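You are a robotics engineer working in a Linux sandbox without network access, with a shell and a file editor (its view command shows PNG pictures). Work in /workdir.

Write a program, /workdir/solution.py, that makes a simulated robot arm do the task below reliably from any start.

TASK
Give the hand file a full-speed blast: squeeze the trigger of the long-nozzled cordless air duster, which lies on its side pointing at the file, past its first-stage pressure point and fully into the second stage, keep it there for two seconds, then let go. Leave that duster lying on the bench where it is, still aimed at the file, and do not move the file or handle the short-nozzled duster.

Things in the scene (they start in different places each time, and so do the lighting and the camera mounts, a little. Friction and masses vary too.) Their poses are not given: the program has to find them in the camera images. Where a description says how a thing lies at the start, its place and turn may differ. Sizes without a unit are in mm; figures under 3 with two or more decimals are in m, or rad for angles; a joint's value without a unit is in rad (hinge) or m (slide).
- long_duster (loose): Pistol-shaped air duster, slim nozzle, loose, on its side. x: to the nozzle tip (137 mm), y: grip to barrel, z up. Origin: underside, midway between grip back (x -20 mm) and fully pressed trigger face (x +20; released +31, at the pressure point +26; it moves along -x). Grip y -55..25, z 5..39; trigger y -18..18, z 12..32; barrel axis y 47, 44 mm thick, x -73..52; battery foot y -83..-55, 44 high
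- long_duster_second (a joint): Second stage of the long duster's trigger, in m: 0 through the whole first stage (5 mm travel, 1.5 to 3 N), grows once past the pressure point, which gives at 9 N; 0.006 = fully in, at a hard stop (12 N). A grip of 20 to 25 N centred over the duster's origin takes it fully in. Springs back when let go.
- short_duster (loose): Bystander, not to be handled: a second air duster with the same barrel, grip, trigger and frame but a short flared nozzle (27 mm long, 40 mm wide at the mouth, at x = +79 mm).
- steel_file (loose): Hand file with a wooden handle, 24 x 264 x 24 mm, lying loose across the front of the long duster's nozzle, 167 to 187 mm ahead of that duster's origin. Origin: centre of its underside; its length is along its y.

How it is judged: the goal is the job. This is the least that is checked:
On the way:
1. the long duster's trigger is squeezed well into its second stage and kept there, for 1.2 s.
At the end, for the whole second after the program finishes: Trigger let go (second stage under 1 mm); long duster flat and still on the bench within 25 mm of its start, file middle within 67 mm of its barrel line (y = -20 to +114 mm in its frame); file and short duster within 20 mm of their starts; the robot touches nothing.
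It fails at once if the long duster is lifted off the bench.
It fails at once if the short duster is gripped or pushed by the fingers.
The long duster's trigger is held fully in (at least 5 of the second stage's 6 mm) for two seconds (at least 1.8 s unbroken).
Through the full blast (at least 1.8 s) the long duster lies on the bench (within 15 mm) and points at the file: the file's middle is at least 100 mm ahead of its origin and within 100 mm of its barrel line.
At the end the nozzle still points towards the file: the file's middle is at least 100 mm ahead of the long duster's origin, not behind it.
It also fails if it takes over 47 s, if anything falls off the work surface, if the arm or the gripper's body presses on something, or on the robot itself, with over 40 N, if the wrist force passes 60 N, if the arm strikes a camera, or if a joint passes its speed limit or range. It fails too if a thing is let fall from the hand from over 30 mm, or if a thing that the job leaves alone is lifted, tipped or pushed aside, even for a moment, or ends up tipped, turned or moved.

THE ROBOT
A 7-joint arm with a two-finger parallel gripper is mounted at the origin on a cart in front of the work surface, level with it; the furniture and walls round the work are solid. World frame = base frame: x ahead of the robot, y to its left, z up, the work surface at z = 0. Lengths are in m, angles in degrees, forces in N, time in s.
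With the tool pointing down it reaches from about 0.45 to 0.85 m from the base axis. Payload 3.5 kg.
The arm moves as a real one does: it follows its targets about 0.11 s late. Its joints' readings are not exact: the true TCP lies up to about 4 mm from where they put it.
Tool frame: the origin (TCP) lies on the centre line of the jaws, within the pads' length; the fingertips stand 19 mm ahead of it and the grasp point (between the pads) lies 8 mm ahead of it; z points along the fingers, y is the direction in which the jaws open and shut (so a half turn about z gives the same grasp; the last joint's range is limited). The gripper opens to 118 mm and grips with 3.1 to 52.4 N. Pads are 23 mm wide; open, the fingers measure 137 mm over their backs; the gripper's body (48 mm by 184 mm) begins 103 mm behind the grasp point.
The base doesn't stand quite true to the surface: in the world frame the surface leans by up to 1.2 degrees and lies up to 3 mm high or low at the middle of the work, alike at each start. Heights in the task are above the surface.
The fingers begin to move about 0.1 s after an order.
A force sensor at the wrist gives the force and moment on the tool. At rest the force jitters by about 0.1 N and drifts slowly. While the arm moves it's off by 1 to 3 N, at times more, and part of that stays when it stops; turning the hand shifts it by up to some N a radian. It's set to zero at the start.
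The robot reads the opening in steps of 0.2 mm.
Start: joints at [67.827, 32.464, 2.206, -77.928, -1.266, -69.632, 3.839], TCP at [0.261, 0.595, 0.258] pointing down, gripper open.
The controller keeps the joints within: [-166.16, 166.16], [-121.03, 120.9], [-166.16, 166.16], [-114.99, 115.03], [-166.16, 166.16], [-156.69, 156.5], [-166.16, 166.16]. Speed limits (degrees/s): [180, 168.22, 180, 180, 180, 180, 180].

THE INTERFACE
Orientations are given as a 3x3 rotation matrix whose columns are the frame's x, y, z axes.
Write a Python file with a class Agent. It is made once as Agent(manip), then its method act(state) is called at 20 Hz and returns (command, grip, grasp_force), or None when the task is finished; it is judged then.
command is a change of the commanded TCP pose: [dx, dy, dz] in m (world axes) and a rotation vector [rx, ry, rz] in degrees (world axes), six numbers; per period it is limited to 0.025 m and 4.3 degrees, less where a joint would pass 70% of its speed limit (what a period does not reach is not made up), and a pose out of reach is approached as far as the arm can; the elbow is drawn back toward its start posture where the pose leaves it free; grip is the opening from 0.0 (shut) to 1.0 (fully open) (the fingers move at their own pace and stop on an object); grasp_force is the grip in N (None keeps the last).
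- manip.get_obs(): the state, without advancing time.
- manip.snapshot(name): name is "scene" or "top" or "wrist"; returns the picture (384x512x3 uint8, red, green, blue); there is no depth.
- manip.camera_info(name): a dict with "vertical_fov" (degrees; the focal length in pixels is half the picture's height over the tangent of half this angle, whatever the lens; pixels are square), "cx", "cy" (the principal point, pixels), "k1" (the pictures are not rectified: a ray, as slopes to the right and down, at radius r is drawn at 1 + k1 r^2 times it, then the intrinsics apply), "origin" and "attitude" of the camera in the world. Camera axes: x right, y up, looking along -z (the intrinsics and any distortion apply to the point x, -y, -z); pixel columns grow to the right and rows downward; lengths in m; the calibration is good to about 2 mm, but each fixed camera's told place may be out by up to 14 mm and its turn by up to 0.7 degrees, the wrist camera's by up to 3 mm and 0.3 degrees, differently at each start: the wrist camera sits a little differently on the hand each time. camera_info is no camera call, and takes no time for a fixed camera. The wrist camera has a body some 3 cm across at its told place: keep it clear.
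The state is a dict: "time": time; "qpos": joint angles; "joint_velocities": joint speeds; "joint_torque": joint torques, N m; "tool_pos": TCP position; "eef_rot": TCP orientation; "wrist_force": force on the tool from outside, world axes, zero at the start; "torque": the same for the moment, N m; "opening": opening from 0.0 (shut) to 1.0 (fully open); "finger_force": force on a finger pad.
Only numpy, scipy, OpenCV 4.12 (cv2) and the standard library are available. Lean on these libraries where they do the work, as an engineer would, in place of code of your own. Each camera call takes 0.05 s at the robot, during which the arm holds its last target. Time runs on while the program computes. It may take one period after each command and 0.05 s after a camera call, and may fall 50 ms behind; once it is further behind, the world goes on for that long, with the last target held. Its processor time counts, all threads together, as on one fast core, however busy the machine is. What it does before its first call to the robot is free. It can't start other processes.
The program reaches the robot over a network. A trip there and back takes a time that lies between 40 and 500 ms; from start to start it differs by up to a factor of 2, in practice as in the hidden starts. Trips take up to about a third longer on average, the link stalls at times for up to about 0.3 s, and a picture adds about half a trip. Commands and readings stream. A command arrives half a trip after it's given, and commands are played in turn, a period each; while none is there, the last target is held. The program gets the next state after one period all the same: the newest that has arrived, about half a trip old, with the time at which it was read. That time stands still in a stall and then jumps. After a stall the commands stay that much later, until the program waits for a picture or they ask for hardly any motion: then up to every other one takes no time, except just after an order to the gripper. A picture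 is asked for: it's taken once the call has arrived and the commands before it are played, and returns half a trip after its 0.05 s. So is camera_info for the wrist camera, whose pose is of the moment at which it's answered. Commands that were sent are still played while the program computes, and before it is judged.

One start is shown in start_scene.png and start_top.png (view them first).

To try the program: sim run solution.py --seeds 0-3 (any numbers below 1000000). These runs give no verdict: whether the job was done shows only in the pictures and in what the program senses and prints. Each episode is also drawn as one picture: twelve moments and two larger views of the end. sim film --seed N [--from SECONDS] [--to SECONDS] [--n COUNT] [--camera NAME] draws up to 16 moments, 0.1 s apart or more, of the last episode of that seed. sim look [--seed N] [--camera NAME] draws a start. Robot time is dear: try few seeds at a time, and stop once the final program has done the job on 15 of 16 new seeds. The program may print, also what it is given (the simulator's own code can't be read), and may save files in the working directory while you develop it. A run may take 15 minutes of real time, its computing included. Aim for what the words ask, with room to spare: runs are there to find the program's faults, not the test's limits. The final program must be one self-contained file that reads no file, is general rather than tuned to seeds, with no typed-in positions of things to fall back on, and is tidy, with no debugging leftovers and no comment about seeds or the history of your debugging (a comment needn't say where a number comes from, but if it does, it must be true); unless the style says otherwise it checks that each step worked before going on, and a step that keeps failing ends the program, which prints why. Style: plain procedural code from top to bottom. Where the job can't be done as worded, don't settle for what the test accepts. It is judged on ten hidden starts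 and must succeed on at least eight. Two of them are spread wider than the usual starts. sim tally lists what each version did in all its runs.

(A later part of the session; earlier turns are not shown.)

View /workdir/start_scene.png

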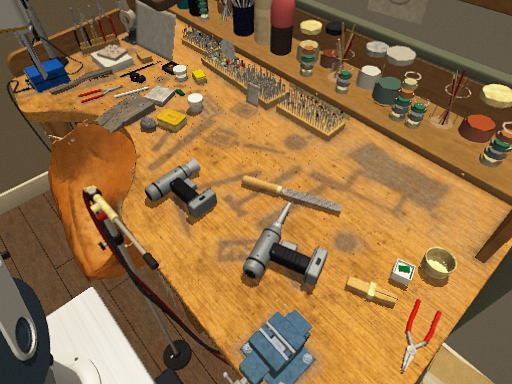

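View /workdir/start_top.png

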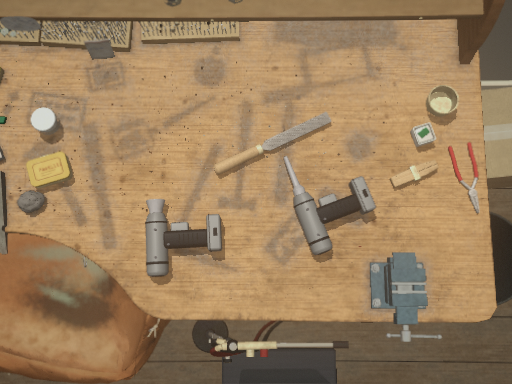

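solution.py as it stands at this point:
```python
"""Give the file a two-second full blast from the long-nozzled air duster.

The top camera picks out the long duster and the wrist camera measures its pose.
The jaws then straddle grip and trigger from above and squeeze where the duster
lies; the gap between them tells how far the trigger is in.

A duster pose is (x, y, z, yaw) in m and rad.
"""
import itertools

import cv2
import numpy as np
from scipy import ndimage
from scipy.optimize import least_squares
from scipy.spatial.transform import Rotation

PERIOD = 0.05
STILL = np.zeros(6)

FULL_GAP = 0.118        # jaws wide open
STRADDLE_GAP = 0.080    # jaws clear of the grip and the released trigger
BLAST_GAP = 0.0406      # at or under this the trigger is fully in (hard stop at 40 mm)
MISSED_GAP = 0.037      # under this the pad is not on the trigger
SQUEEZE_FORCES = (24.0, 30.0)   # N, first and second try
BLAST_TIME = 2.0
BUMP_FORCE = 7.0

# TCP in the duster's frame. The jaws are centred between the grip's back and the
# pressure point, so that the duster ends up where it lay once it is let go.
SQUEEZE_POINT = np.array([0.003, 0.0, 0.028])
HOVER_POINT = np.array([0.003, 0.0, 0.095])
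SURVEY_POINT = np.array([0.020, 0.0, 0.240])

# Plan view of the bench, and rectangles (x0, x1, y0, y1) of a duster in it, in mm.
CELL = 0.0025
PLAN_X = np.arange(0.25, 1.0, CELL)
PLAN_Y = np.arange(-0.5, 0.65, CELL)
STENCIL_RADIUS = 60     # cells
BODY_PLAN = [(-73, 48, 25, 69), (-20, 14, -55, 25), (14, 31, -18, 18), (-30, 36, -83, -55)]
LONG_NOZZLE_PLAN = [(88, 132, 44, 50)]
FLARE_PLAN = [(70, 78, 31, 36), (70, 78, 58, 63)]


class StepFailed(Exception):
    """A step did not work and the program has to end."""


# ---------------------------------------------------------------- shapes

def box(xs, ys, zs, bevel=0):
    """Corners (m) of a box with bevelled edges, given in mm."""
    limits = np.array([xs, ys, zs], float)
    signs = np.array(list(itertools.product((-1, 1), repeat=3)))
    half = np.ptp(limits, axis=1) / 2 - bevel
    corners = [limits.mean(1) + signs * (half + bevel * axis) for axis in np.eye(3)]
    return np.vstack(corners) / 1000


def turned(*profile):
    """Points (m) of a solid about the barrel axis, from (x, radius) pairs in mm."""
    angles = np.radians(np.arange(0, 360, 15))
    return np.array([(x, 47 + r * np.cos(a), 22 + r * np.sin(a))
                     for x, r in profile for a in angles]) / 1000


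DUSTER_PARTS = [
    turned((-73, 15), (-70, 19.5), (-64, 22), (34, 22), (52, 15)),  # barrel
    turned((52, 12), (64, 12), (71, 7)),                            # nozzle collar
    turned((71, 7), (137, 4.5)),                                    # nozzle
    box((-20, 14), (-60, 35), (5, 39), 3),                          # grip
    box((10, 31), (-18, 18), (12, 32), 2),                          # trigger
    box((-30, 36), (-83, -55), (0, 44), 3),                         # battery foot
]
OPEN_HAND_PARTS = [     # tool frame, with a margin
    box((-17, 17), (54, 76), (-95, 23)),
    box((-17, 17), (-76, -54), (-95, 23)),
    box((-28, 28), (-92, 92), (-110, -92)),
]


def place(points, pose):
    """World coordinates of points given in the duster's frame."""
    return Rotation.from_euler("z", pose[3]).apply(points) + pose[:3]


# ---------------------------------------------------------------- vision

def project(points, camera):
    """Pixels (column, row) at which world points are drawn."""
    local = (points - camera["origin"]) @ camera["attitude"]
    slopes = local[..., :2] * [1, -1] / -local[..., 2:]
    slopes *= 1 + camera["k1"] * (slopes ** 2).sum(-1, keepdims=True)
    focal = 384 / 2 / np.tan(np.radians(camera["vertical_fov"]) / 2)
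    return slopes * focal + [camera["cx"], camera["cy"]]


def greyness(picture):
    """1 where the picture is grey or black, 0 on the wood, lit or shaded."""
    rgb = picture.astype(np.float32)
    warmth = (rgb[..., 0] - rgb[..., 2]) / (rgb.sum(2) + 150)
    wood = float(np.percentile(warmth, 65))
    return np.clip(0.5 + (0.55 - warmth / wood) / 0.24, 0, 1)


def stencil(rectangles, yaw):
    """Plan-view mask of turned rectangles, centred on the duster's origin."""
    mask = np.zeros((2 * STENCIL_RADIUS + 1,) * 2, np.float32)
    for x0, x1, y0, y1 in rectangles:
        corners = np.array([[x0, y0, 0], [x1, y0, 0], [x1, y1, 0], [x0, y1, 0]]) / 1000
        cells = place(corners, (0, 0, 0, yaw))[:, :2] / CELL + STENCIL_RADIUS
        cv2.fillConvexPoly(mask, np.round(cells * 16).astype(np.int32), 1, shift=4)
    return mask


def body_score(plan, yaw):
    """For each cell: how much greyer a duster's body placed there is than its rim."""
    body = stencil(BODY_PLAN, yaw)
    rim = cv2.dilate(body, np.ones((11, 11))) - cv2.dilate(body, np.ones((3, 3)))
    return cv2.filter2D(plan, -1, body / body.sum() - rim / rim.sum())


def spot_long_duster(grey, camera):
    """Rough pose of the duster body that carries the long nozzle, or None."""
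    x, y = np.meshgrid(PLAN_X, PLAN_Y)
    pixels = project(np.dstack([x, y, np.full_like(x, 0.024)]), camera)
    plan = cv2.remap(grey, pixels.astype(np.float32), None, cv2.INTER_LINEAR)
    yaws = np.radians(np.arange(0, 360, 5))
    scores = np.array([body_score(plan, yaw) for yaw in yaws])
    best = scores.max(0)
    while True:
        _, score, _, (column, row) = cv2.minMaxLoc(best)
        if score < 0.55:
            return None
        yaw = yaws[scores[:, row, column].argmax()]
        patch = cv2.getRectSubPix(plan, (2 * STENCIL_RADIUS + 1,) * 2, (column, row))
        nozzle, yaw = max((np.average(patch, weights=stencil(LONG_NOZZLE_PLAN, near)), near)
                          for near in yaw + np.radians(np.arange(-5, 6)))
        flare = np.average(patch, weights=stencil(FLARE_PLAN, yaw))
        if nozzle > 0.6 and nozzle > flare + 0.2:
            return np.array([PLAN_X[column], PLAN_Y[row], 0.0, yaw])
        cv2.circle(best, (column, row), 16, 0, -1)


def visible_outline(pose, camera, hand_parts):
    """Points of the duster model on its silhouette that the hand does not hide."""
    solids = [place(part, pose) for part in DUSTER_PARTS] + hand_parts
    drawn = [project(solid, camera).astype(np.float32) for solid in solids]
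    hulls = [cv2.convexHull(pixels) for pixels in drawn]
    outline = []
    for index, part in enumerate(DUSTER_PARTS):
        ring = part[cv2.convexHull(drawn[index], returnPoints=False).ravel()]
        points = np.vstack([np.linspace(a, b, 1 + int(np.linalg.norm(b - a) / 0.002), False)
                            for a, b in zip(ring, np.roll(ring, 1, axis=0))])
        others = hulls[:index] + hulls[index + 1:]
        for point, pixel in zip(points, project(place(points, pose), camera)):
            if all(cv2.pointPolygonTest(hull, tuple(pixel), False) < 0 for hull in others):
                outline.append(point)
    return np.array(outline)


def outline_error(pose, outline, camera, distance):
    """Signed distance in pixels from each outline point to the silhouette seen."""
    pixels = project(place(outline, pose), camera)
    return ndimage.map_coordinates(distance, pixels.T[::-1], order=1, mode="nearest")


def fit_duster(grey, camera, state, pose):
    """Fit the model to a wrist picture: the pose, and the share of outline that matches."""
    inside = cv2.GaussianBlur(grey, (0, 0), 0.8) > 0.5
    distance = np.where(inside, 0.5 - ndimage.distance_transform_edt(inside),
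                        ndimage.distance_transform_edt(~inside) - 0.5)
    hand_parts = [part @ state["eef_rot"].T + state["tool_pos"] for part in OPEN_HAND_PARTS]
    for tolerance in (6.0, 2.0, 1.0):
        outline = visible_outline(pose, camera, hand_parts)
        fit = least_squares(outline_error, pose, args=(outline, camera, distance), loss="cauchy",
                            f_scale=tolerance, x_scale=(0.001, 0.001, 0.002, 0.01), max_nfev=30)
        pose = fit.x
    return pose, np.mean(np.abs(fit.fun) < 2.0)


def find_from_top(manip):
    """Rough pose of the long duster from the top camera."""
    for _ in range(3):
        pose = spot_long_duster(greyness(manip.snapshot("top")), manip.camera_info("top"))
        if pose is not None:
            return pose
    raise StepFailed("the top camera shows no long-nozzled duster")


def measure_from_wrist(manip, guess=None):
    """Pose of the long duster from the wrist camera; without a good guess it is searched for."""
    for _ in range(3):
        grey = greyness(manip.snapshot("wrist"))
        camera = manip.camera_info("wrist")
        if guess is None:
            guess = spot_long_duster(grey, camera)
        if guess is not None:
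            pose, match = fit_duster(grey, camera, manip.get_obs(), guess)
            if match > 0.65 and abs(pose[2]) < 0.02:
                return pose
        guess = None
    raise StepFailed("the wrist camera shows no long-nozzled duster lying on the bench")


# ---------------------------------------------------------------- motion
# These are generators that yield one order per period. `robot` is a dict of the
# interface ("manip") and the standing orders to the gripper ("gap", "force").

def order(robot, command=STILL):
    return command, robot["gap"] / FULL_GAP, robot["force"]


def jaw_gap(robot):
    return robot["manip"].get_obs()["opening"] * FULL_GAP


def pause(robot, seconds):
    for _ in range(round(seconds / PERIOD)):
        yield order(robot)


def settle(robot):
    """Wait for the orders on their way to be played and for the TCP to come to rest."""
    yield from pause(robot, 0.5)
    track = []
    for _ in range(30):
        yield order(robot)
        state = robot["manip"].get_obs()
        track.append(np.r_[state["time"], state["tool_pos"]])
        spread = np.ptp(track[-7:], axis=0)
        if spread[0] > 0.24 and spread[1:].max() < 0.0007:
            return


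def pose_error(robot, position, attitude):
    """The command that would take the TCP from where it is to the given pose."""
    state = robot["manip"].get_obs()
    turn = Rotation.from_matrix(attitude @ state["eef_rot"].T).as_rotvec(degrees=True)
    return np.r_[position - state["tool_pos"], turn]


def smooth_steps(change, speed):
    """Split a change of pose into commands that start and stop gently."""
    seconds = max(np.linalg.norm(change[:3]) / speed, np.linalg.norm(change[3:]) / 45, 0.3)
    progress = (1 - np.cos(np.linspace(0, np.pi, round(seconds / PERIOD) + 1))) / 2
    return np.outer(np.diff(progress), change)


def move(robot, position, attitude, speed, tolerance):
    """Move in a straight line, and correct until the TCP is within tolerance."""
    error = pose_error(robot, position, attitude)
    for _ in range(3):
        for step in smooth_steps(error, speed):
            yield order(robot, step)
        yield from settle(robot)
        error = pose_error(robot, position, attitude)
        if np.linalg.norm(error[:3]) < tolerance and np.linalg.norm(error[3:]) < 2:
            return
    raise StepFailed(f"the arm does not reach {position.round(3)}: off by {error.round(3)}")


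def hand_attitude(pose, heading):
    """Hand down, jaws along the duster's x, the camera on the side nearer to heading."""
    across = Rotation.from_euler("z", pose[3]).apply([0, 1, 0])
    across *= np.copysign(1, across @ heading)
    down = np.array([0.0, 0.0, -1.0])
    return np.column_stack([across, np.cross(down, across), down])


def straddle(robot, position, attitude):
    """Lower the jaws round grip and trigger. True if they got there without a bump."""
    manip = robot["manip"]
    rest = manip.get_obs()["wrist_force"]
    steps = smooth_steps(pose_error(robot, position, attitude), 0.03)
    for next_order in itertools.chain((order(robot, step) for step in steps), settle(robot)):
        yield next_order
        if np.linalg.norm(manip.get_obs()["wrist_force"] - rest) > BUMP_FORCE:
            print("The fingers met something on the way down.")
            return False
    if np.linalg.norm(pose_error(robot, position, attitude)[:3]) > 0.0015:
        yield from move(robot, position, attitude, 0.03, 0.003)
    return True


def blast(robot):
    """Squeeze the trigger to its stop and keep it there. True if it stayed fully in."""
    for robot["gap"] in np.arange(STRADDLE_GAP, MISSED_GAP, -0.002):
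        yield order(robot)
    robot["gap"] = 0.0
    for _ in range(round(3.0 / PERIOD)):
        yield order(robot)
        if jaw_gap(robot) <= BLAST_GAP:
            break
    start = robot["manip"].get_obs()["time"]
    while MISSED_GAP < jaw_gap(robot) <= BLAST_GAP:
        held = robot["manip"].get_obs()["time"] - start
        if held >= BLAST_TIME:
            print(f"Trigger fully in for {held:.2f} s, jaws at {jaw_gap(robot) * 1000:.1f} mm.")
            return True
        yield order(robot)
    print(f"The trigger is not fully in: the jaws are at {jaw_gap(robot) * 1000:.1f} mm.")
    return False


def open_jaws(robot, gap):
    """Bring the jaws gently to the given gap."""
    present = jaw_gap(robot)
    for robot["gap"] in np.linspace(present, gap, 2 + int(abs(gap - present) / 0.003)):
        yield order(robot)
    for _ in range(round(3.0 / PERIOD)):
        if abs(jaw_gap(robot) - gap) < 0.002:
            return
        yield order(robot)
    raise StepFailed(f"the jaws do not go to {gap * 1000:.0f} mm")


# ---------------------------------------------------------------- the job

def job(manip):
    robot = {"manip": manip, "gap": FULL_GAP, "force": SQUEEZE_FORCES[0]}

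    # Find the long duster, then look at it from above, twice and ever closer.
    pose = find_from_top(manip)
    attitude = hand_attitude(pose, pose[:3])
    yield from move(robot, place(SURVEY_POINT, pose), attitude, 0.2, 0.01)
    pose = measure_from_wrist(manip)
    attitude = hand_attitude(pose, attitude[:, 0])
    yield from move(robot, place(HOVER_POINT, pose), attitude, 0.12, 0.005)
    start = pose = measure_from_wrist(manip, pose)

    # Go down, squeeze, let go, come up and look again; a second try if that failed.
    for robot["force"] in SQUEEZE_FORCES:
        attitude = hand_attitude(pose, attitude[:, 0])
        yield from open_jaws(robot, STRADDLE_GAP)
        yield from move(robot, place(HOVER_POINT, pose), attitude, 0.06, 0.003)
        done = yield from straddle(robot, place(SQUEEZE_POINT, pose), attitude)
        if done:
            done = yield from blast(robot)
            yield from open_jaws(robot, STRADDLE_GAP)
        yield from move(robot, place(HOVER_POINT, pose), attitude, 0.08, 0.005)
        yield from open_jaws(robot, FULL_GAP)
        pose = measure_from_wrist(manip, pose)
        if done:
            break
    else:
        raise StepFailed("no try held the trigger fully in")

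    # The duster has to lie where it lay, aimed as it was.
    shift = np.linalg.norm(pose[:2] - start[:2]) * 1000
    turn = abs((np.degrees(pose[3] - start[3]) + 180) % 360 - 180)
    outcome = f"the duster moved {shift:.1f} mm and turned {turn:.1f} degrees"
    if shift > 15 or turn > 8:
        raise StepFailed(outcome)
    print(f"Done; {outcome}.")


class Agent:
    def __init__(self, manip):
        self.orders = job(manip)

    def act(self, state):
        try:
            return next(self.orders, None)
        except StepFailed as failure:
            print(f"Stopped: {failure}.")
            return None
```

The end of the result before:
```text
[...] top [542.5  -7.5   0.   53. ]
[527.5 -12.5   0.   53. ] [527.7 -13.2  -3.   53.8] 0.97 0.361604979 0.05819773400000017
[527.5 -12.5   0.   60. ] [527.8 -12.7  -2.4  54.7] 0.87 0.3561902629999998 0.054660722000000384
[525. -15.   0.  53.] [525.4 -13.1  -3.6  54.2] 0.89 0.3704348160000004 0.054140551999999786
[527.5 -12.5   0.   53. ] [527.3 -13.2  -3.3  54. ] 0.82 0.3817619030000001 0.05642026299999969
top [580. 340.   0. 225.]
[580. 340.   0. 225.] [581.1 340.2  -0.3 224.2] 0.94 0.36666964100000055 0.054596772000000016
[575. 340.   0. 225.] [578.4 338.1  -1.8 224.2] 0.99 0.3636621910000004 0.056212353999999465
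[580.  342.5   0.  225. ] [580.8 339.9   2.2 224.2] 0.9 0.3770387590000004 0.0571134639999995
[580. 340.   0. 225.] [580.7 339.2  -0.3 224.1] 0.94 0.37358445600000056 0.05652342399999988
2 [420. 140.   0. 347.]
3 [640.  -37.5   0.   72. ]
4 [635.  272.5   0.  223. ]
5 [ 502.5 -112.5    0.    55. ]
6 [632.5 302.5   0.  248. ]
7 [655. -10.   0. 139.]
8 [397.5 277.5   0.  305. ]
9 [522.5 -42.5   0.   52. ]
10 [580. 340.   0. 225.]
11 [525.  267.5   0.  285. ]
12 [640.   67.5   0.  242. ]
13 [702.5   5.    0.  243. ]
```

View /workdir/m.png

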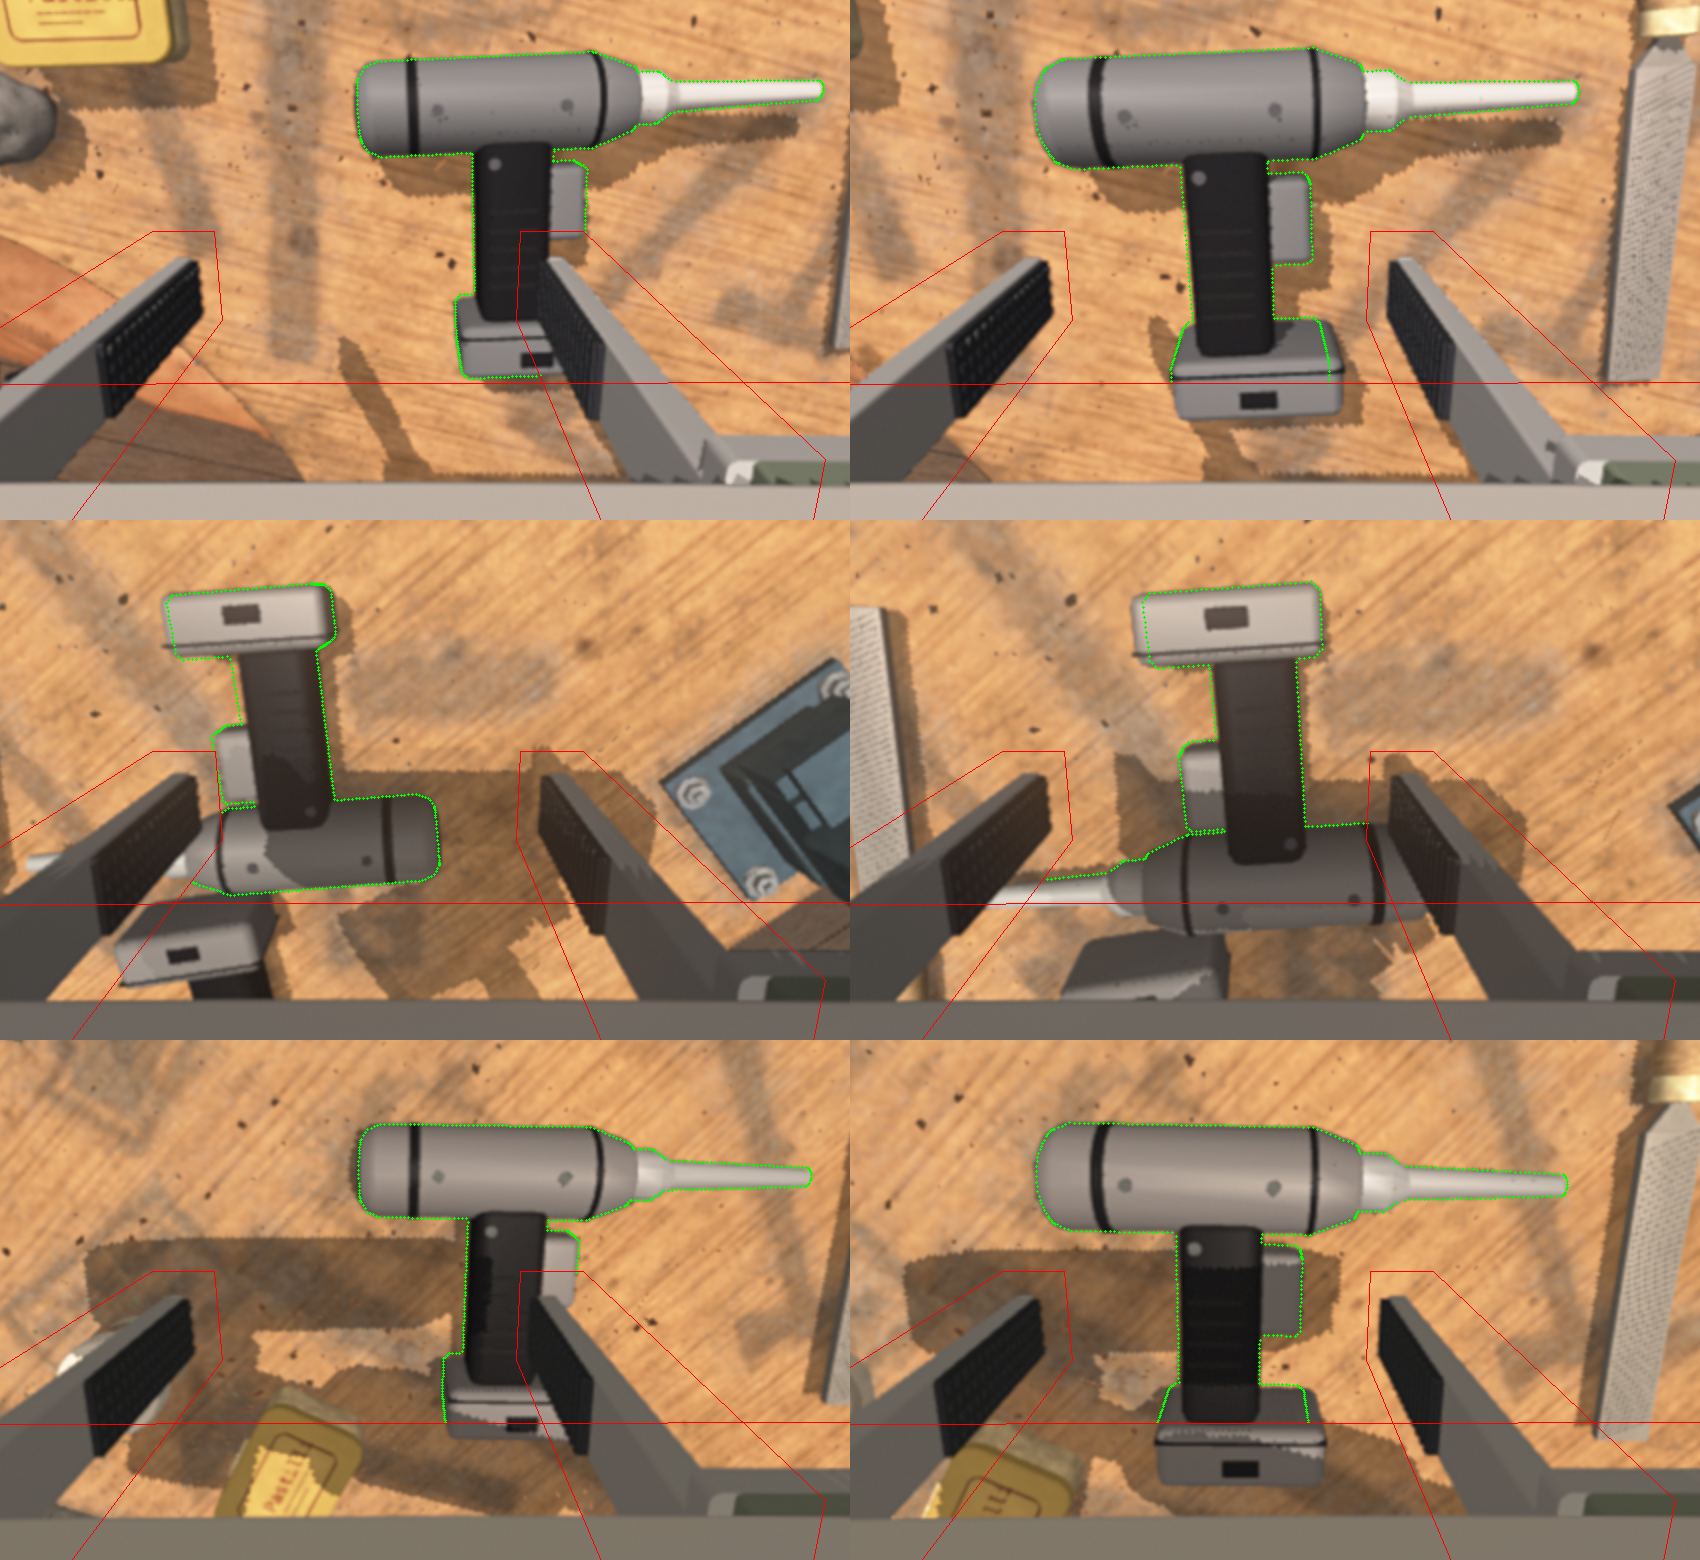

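```bash
cd /workdir; python3 - <<'E'
s=open('solution.py').read()
s=s.replace('(-30, 36','(-30, 40').replace('box((-28, 28), (-92, 92), (-110, -92))','box((-26, 26), (-92, 92), (-110, -95))')
s=s.replace('''    pose = find_from_top(manip)
    attitude = hand_attitude(pose, pose[:3])
    yield from move(robot, place(SURVEY_POINT, pose), attitude, 0.2, 0.01)
    pose = measure_from_wrist(manip)
''','''    rough = find_from_top(manip)
    attitude = hand_attitude(rough, rough[:3])
    yield from move(robot, place(SURVEY_POINT, rough), attitude, 0.2, 0.01)
    pose = measure_from_wrist(manip)
    if np.linalg.norm(pose[:2] - rough[:2]) > 0.06:
        raise StepFailed("the top and wrist cameras disagree on where the long duster is")
''')
open('solution.py','w').write(s)
E
cat > dbg_tail.py <<'E'

_fit=fit_duster
def fit_duster(g,c,s,p):
    r=_fit(g,c,s,p);print('fit t%.1f'%s['time'],(r[0]*[1e3,1e3,1e3,57.3]).round(1),round(r[1],2),s['qpos'].round());return r
_A=Agent
class Agent(_A):
    n=0
    def act(self,st):
        r=_A.act(self,st);self.n+=1
        if r and st['tool_pos'][2]<0.04 and self.n%3==0:
            print('%.2f'%st['time'],(st['tool_pos']*1e3).round(1),st['wrist_force'].round(1),'gap %.1f cmd %.0f ff %.1f j4 %.1f'%(st['opening']*118,r[1]*118,st['finger_force'],st['qpos'][3]))
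        return r
E
cat solution.py dbg_tail.py > dbg.py; sim run dbg.py --seeds 1-2
```

```text
seed 1: ran (22.82 s, 1.08 s of it while the program computed)
  peaks (forces smoothed over 0.04 s; joint_speed as a share of its limit): {'wrist_N': 13.05, 'joint_speed': 0.15}
  printed:
    fit t6.0 [514.1  88.6  -4.1 298.6] 0.98 [ 20.  23.  -9. -98.   4. -59. -19.]
    fit t8.6 [513.5  87.9  -1.9 298.7] 0.99 [  18.   34.   -7. -107.    6.  -40.  -21.]
    12.69 [515.1  85.   37.4] [-0.7  0.1  0.6] gap 80.0 cmd 80 ff 0.0 j4 -108.9
    12.84 [515.1  85.   32.8] [-0.1  0.1  0.2] gap 80.0 cmd 80 ff 0.0 j4 -109.0
    12.99 [515.1  85.   29.4] [-0.  -0.5  0.3] gap 80.0 cmd 80 ff 0.0 j4 -109.0
    13.14 [515.1  85.   27.3] [-0.4  0.2  0.4] gap 80.0 cmd 80 ff 0.0 j4 -109.1
    13.28 [515.2  85.   26.6] [-0.3  0.1  0.2] gap 80.0 cmd 80 ff 0.0 j4 -109.1
    13.45 [515.2  85.   26.5] [-0.3 -0.1  0.3] gap 80.0 cmd 80 ff 0.0 j4 -109.1
    13.57 [515.2  85.   26.5] [-0.4  0.   0.3] gap 80.0 cmd 80 ff 0.0 j4 -109.1
    13.74 [515.2  85.   26.5] [-0.3 -0.1  0.3] gap 80.0 cmd 80 ff 0.0 j4 -109.1
    13.89 [515.2  85.   26.5] [-0.3  0.   0.2] gap 80.0 cmd 76 ff 0.0 j4 -109.1
    14.04 [515.2  85.   26.5] [-0.3  0.   0.3] gap 80.0 cmd 70 ff 0.0 j4 -109.1
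    14.19 [515.2  85.   26.5] [-0.4  0.   0.3] gap 78.3 cmd 64 ff 0.0 j4 -109.1
    14.34 [515.2  85.   26.5] [-0.4  0.1  0.3] gap 72.5 cmd 58 ff 0.0 j4 -109.1
    14.49 [515.2  85.   26.5] [-0.3 -0.   0.4] gap 66.5 cmd 52 ff 0.0 j4 -109.1
    14.63 [515.3  85.   26.6] [ 0.8 -1.6  0.9] gap 61.1 cmd 46 ff 0.8 j4 -109.1
    14.78 [515.3  85.   26.6] [ 1.  -2.1  1.5] gap 55.1 cmd 40 ff 1.2 j4 -109.1
    14.94 [515.5  84.8  26.6] [ 1.4 -4.2  2.4] gap 48.7 cmd 0 ff 2.5 j4 -109.1
    15.09 [515.3  85.7  26.4] [-6.7  5.   9.3] gap 42.9 cmd 0 ff 14.4 j4 -109.1
    15.24 [515.4  86.1  26.4] [-2.1  0.8  9.9] gap 39.6 cmd 0 ff 23.9 j4 -109.1
    15.39 [515.4  86.   26.4] [-1.6 -0.2  9.7] gap 39.6 cmd 0 ff 23.9 j4 -109.1
    15.52 [515.4  86.1  26.4] [-1.5 -0.1  9.7] gap 39.6 cmd 0 ff 23.9 j4 -109.1
    15.69 [515.4  86.   26.4] [-1.5 -0.2  9.7] gap 39.6 cmd 0 ff 23.9 j4 -109.1
    15.84 [515.4  86.   26.4] [-1.6 -0.2  9.7] gap 39.6 cmd 0 ff 23.9 j4 -109.1
    15.99 [515.4  86.1  26.4] [-1.6 -0.2  9.7] gap 39.6 cmd 0 ff 23.9 j4 -109.1
    16.14 [515.4  86.1  26.4] [-1.6 -0.1  9.6] gap 39.6 cmd 0 ff 23.9 j4 -109.1
    16.29 [515.4  86.1  26.4] [-1.6 -0.1  9.8] gap 39.6 cmd 0 ff 23.9 j4 -109.1
    16.43 [515.4  86.   26.4] [-1.6 -0.2  9.8] gap 39.6 cmd 0 ff 23.9 j4 -109.1
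    16.59 [515.4  86.   26.4] [-1.6 -0.2  9.7] gap 39.6 cmd 0 ff 23.9 j4 -109.1
    16.74 [515.4  86.   26.4] [-1.6 -0.1  9.8] gap 39.6 cmd 0 ff 23.9 j4 -109.1
    16.90 [515.4  86.   26.4] [-1.6 -0.1  9.7] gap 39.6 cmd 0 ff 23.9 j4 -109.1
    17.04 [515.4  86.   26.4] [-1.7 -0.3  9.6] gap 39.6 cmd 0 ff 23.9 j4 -109.1
    Trigger fully in for 2.00 s, jaws at 39.6 mm.
    17.19 [515.4  86.   26.4] [-1.7 -0.1  9.7] gap 39.6 cmd 40 ff 23.9 j4 -109.1
    17.33 [515.4  86.1  26.4] [-1.8 -0.1  9.7] gap 39.6 cmd 48 ff 23.9 j4 -109.1
    17.49 [515.4  86.   26.4] [-1.6 -0.2  9.8] gap 39.6 cmd 57 ff 23.9 j4 -109.1
    17.64 [515.7  85.6  26.4] [ 2.2 -6.4  6.9] gap 44.1 cmd 66 ff 6.3 j4 -109.1
    17.79 [515.6  85.7  26.3] [ 0.7 -1.6  1.2] gap 52.4 cmd 74 ff 0.9 j4 -109.1
    17.93 [515.6  85.7  26.3] [-0.4  0.5  0.1] gap 60.7 cmd 80 ff 0.0 j4 -109.1
    18.09 [515.6  85.7  26.3] [-0.3  0.1  0.1] gap 69.6 cmd 80 ff 0.0 j4 -109.1
    18.24 [515.6  85.7  26.3] [-0.4  0.1  0.1] gap 78.3 cmd 80 ff 0.0 j4 -109.1
    18.39 [515.6  85.7  26.3] [-0.3 -0.  -0.1] gap 80.0 cmd 80 ff 0.0 j4 -109.1
    18.54 [515.6  85.7  26.3] [-0.4  0.1  0.1] gap 80.0 cmd 80 ff 0.0 j4 -109.1
    18.69 [513.6  85.6  27.4] [-0.2 -0.4 -0.4] gap 80.0 cmd 80 ff 0.0 j4 -109.1
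    fit t21.4 [512.6  91.2  -2.1 298.9] 0.99 [  18.   33.   -7. -107.    6.  -40.  -21.]
    Done; the duster moved 3.5 mm and turned 0.2 degrees.
seed 2: ran (21.46 s, 1.02 s of it while the program computed)
  peaks (forces smoothed over 0.04 s; joint_speed as a share of its limit): {'wrist_N': 5.6, 'joint_speed': 0.23}
  printed:
    fit t4.6 [414.  156.9  -1.6 346.5] 1.0 [  30.   18.   -9. -105.    3.  -57.  -57.]
    fit t7.2 [ 4.128e+02  1.564e+02 -1.000e-01  3.463e+02] 1.0 [  41.   33.  -23. -115.   21.  -37.  -72.]
    11.24 [415.8 155.8  39.8] [-0.2 -0.3  0.4] gap 80.0 cmd 80 ff 0.0 j4 -114.8
    11.39 [415.1 155.5  34.8] [-0.3 -0.5  0. ] gap 80.0 cmd 80 ff 0.0 j4 -114.8
    11.55 [415.1 155.7  30.9] [ 0.1 -0.1  0.2] gap 80.0 cmd 80 ff 0.0 j4 -114.8
    11.70 [415.1 155.8  28.7] [ 0.1 -0.1  0. ] gap 80.0 cmd 80 ff 0.0 j4 -114.8
    11.85 [415.  155.9  27.8] [ 0.3 -0.2  0.4] gap 80.0 cmd 80 ff 0.0 j4 -114.8
    12.00 [415.1 155.9  27.8] [ 0.4 -0.1  0.3] gap 80.0 cmd 80 ff 0.0 j4 -114.8
    12.15 [415.1 155.9  27.8] [ 0.3 -0.1  0.4] gap 80.0 cmd 80 ff 0.0 j4 -114.8
    12.30 [415.1 155.9  27.8] [ 0.3 -0.1  0.3] gap 80.0 cmd 80 ff 0.0 j4 -114.8
    12.45 [415.1 155.9  27.8] [ 0.3 -0.2  0.2] gap 80.0 cmd 76 ff 0.0 j4 -114.8
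    12.60 [415.1 155.9  27.8] [ 0.2 -0.2  0.2] gap 80.0 cmd 70 ff 0.0 j4 -114.8
    12.75 [415.1 155.9  27.8] [ 0.3 -0.1  0.3] gap 77.1 cmd 64 ff 0.0 j4 -114.8
    12.90 [415.1 155.9  27.8] [ 0.3 -0.1  0.3] gap 71.3 cmd 58 ff 0.0 j4 -114.8
    13.05 [415.1 155.9  27.8] [ 0.3 -0.1  0.3] gap 65.2 cmd 52 ff 0.0 j4 -114.8
    13.20 [415.1 155.9  27.8] [ 0.3 -0.1  0.3] gap 59.2 cmd 46 ff 0.0 j4 -114.8
    13.35 [415.7 155.5  27.8] [ 2.4  0.8 -0.1] gap 53.2 cmd 40 ff 1.0 j4 -114.8
    13.50 [415.6 155.3  27.7] [-2.9  0.8  1.5] gap 47.4 cmd 0 ff 4.0 j4 -114.8
    13.65 [415.5 155.3  27.7] [-4.9  1.1  2.8] gap 41.6 cmd 0 ff 13.6 j4 -114.8
    13.80 [415.8 155.3  27.8] [ 0.6 -0.4  3.1] gap 39.4 cmd 0 ff 24.0 j4 -114.8
    13.95 [415.8 155.3  27.8] [ 0.6 -0.4  3. ] gap 39.4 cmd 0 ff 24.0 j4 -114.8
    14.10 [415.8 155.3  27.8] [ 0.7 -0.4  3.2] gap 39.4 cmd 0 ff 24.0 j4 -114.8
    14.25 [415.8 155.3  27.8] [ 0.8 -0.4  3.1] gap 39.4 cmd 0 ff 24.0 j4 -114.8
    14.40 [415.8 155.3  27.8] [ 0.7 -0.4  3.1] gap 39.4 cmd 0 ff 24.0 j4 -114.8
    14.54 [415.8 155.3  27.8] [ 0.5 -0.3  3.1] gap 39.4 cmd 0 ff 24.0 j4 -114.8
    14.70 [415.8 155.3  27.8] [ 0.7 -0.4  3.1] gap 39.4 cmd 0 ff 24.0 j4 -114.8
    14.84 [415.8 155.3  27.8] [ 0.7 -0.4  3.1] gap 39.4 cmd 0 ff 24.0 j4 -114.8
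    15.00 [415.8 155.3  27.8] [ 0.7 -0.3  3.1] gap 39.4 cmd 0 ff 24.0 j4 -114.8
    15.14 [415.8 155.3  27.8] [ 0.8 -0.3  3.1] gap 39.4 cmd 0 ff 24.0 j4 -114.8
    15.30 [415.8 155.3  27.8] [ 0.7 -0.3  3.1] gap 39.4 cmd 0 ff 24.0 j4 -114.8
    15.45 [415.8 155.3  27.8] [ 0.7 -0.4  3.2] gap 39.4 cmd 0 ff 24.0 j4 -114.8
    15.60 [415.8 155.3  27.8] [ 0.5 -0.4  3.1] gap 39.4 cmd 0 ff 24.0 j4 -114.8
    Trigger fully in for 2.05 s, jaws at 39.4 mm.
    15.75 [415.8 155.3  27.8] [ 0.5 -0.3  3.1] gap 39.4 cmd 39 ff 24.0 j4 -114.8
    15.90 [415.8 155.3  27.8] [ 0.7 -0.3  3.1] gap 39.4 cmd 48 ff 24.0 j4 -114.8
    16.05 [415.8 155.3  27.8] [ 0.6 -0.3  3.1] gap 39.4 cmd 57 ff 24.0 j4 -114.8
    16.20 [415.9 155.3  27.8] [ 1.7 -0.1 -0.8] gap 46.4 cmd 65 ff 1.7 j4 -114.8
    16.35 [415.9 155.3  27.8] [ 1.7 -0.4 -0.2] gap 54.9 cmd 74 ff 0.7 j4 -114.8
    16.50 [415.9 155.3  27.8] [ 0.4 -0.1 -0.2] gap 63.6 cmd 80 ff 0.0 j4 -114.8
    16.64 [415.9 155.3  27.8] [ 0.2 -0.1 -0.1] gap 71.9 cmd 80 ff 0.0 j4 -114.8
    16.79 [415.8 155.3  27.8] [ 0.3 -0.1 -0.1] gap 79.1 cmd 80 ff 0.0 j4 -114.8
    16.93 [415.9 155.3  27.8] [ 0.2 -0.1 -0.1] gap 80.0 cmd 80 ff 0.0 j4 -114.8
    17.10 [415.9 155.3  27.8] [ 0.2 -0.1 -0.2] gap 80.0 cmd 80 ff 0.0 j4 -114.8
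    17.25 [415.  152.6  29.3] [ 0.3  0.4 -0.7] gap 80.0 cmd 80 ff 0.0 j4 -114.8
    fit t20.0 [4.130e+02 1.565e+02 2.000e-01 3.461e+02] 1.0 [  48.   37.  -34. -112.   31.  -40.  -81.]
    Done; the duster moved 0.3 mm and turned 0.2 degrees.
seed 1 drawn, picture: /workdir/pics/film_7_1.png
seed 2 drawn, picture: /workdir/pics/film_7_2.png
2 run
```

```bash
cd /workdir; sim film --seed 1 --from 13.8 --to 18.4 --n 6 --camera wrist; sim film --seed 2 --from 6 --to 21 --n 6 --camera scene
```

View /workdir/pics/film_7_2.png

```text
picture: /workdir/pics/part_0_1.png
picture: /workdir/pics/part_1_2.png
```

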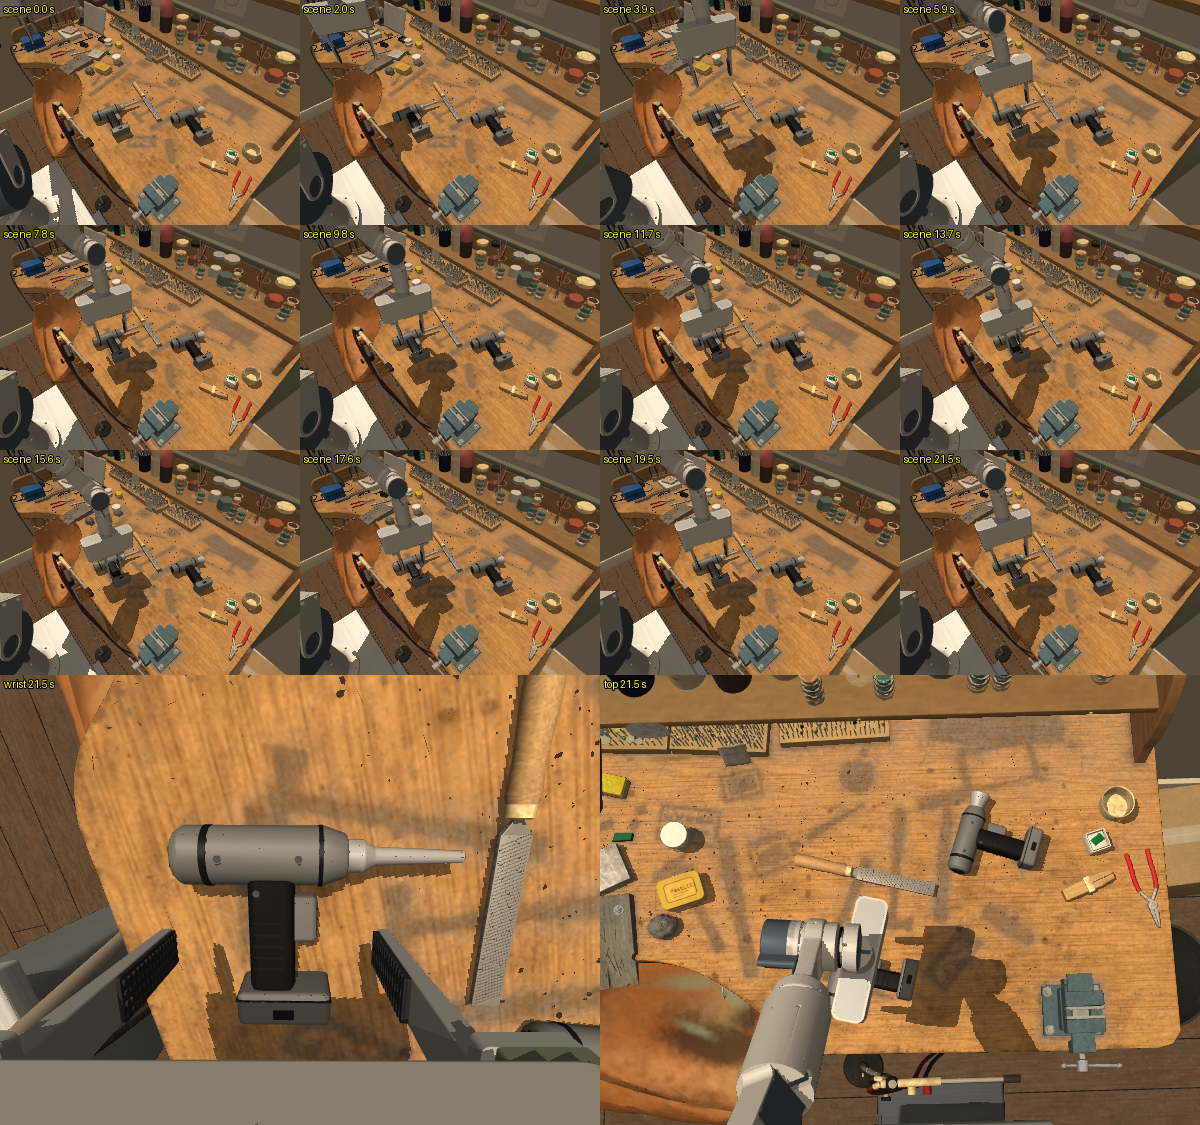

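View /workdir/pics/part_0_1.png

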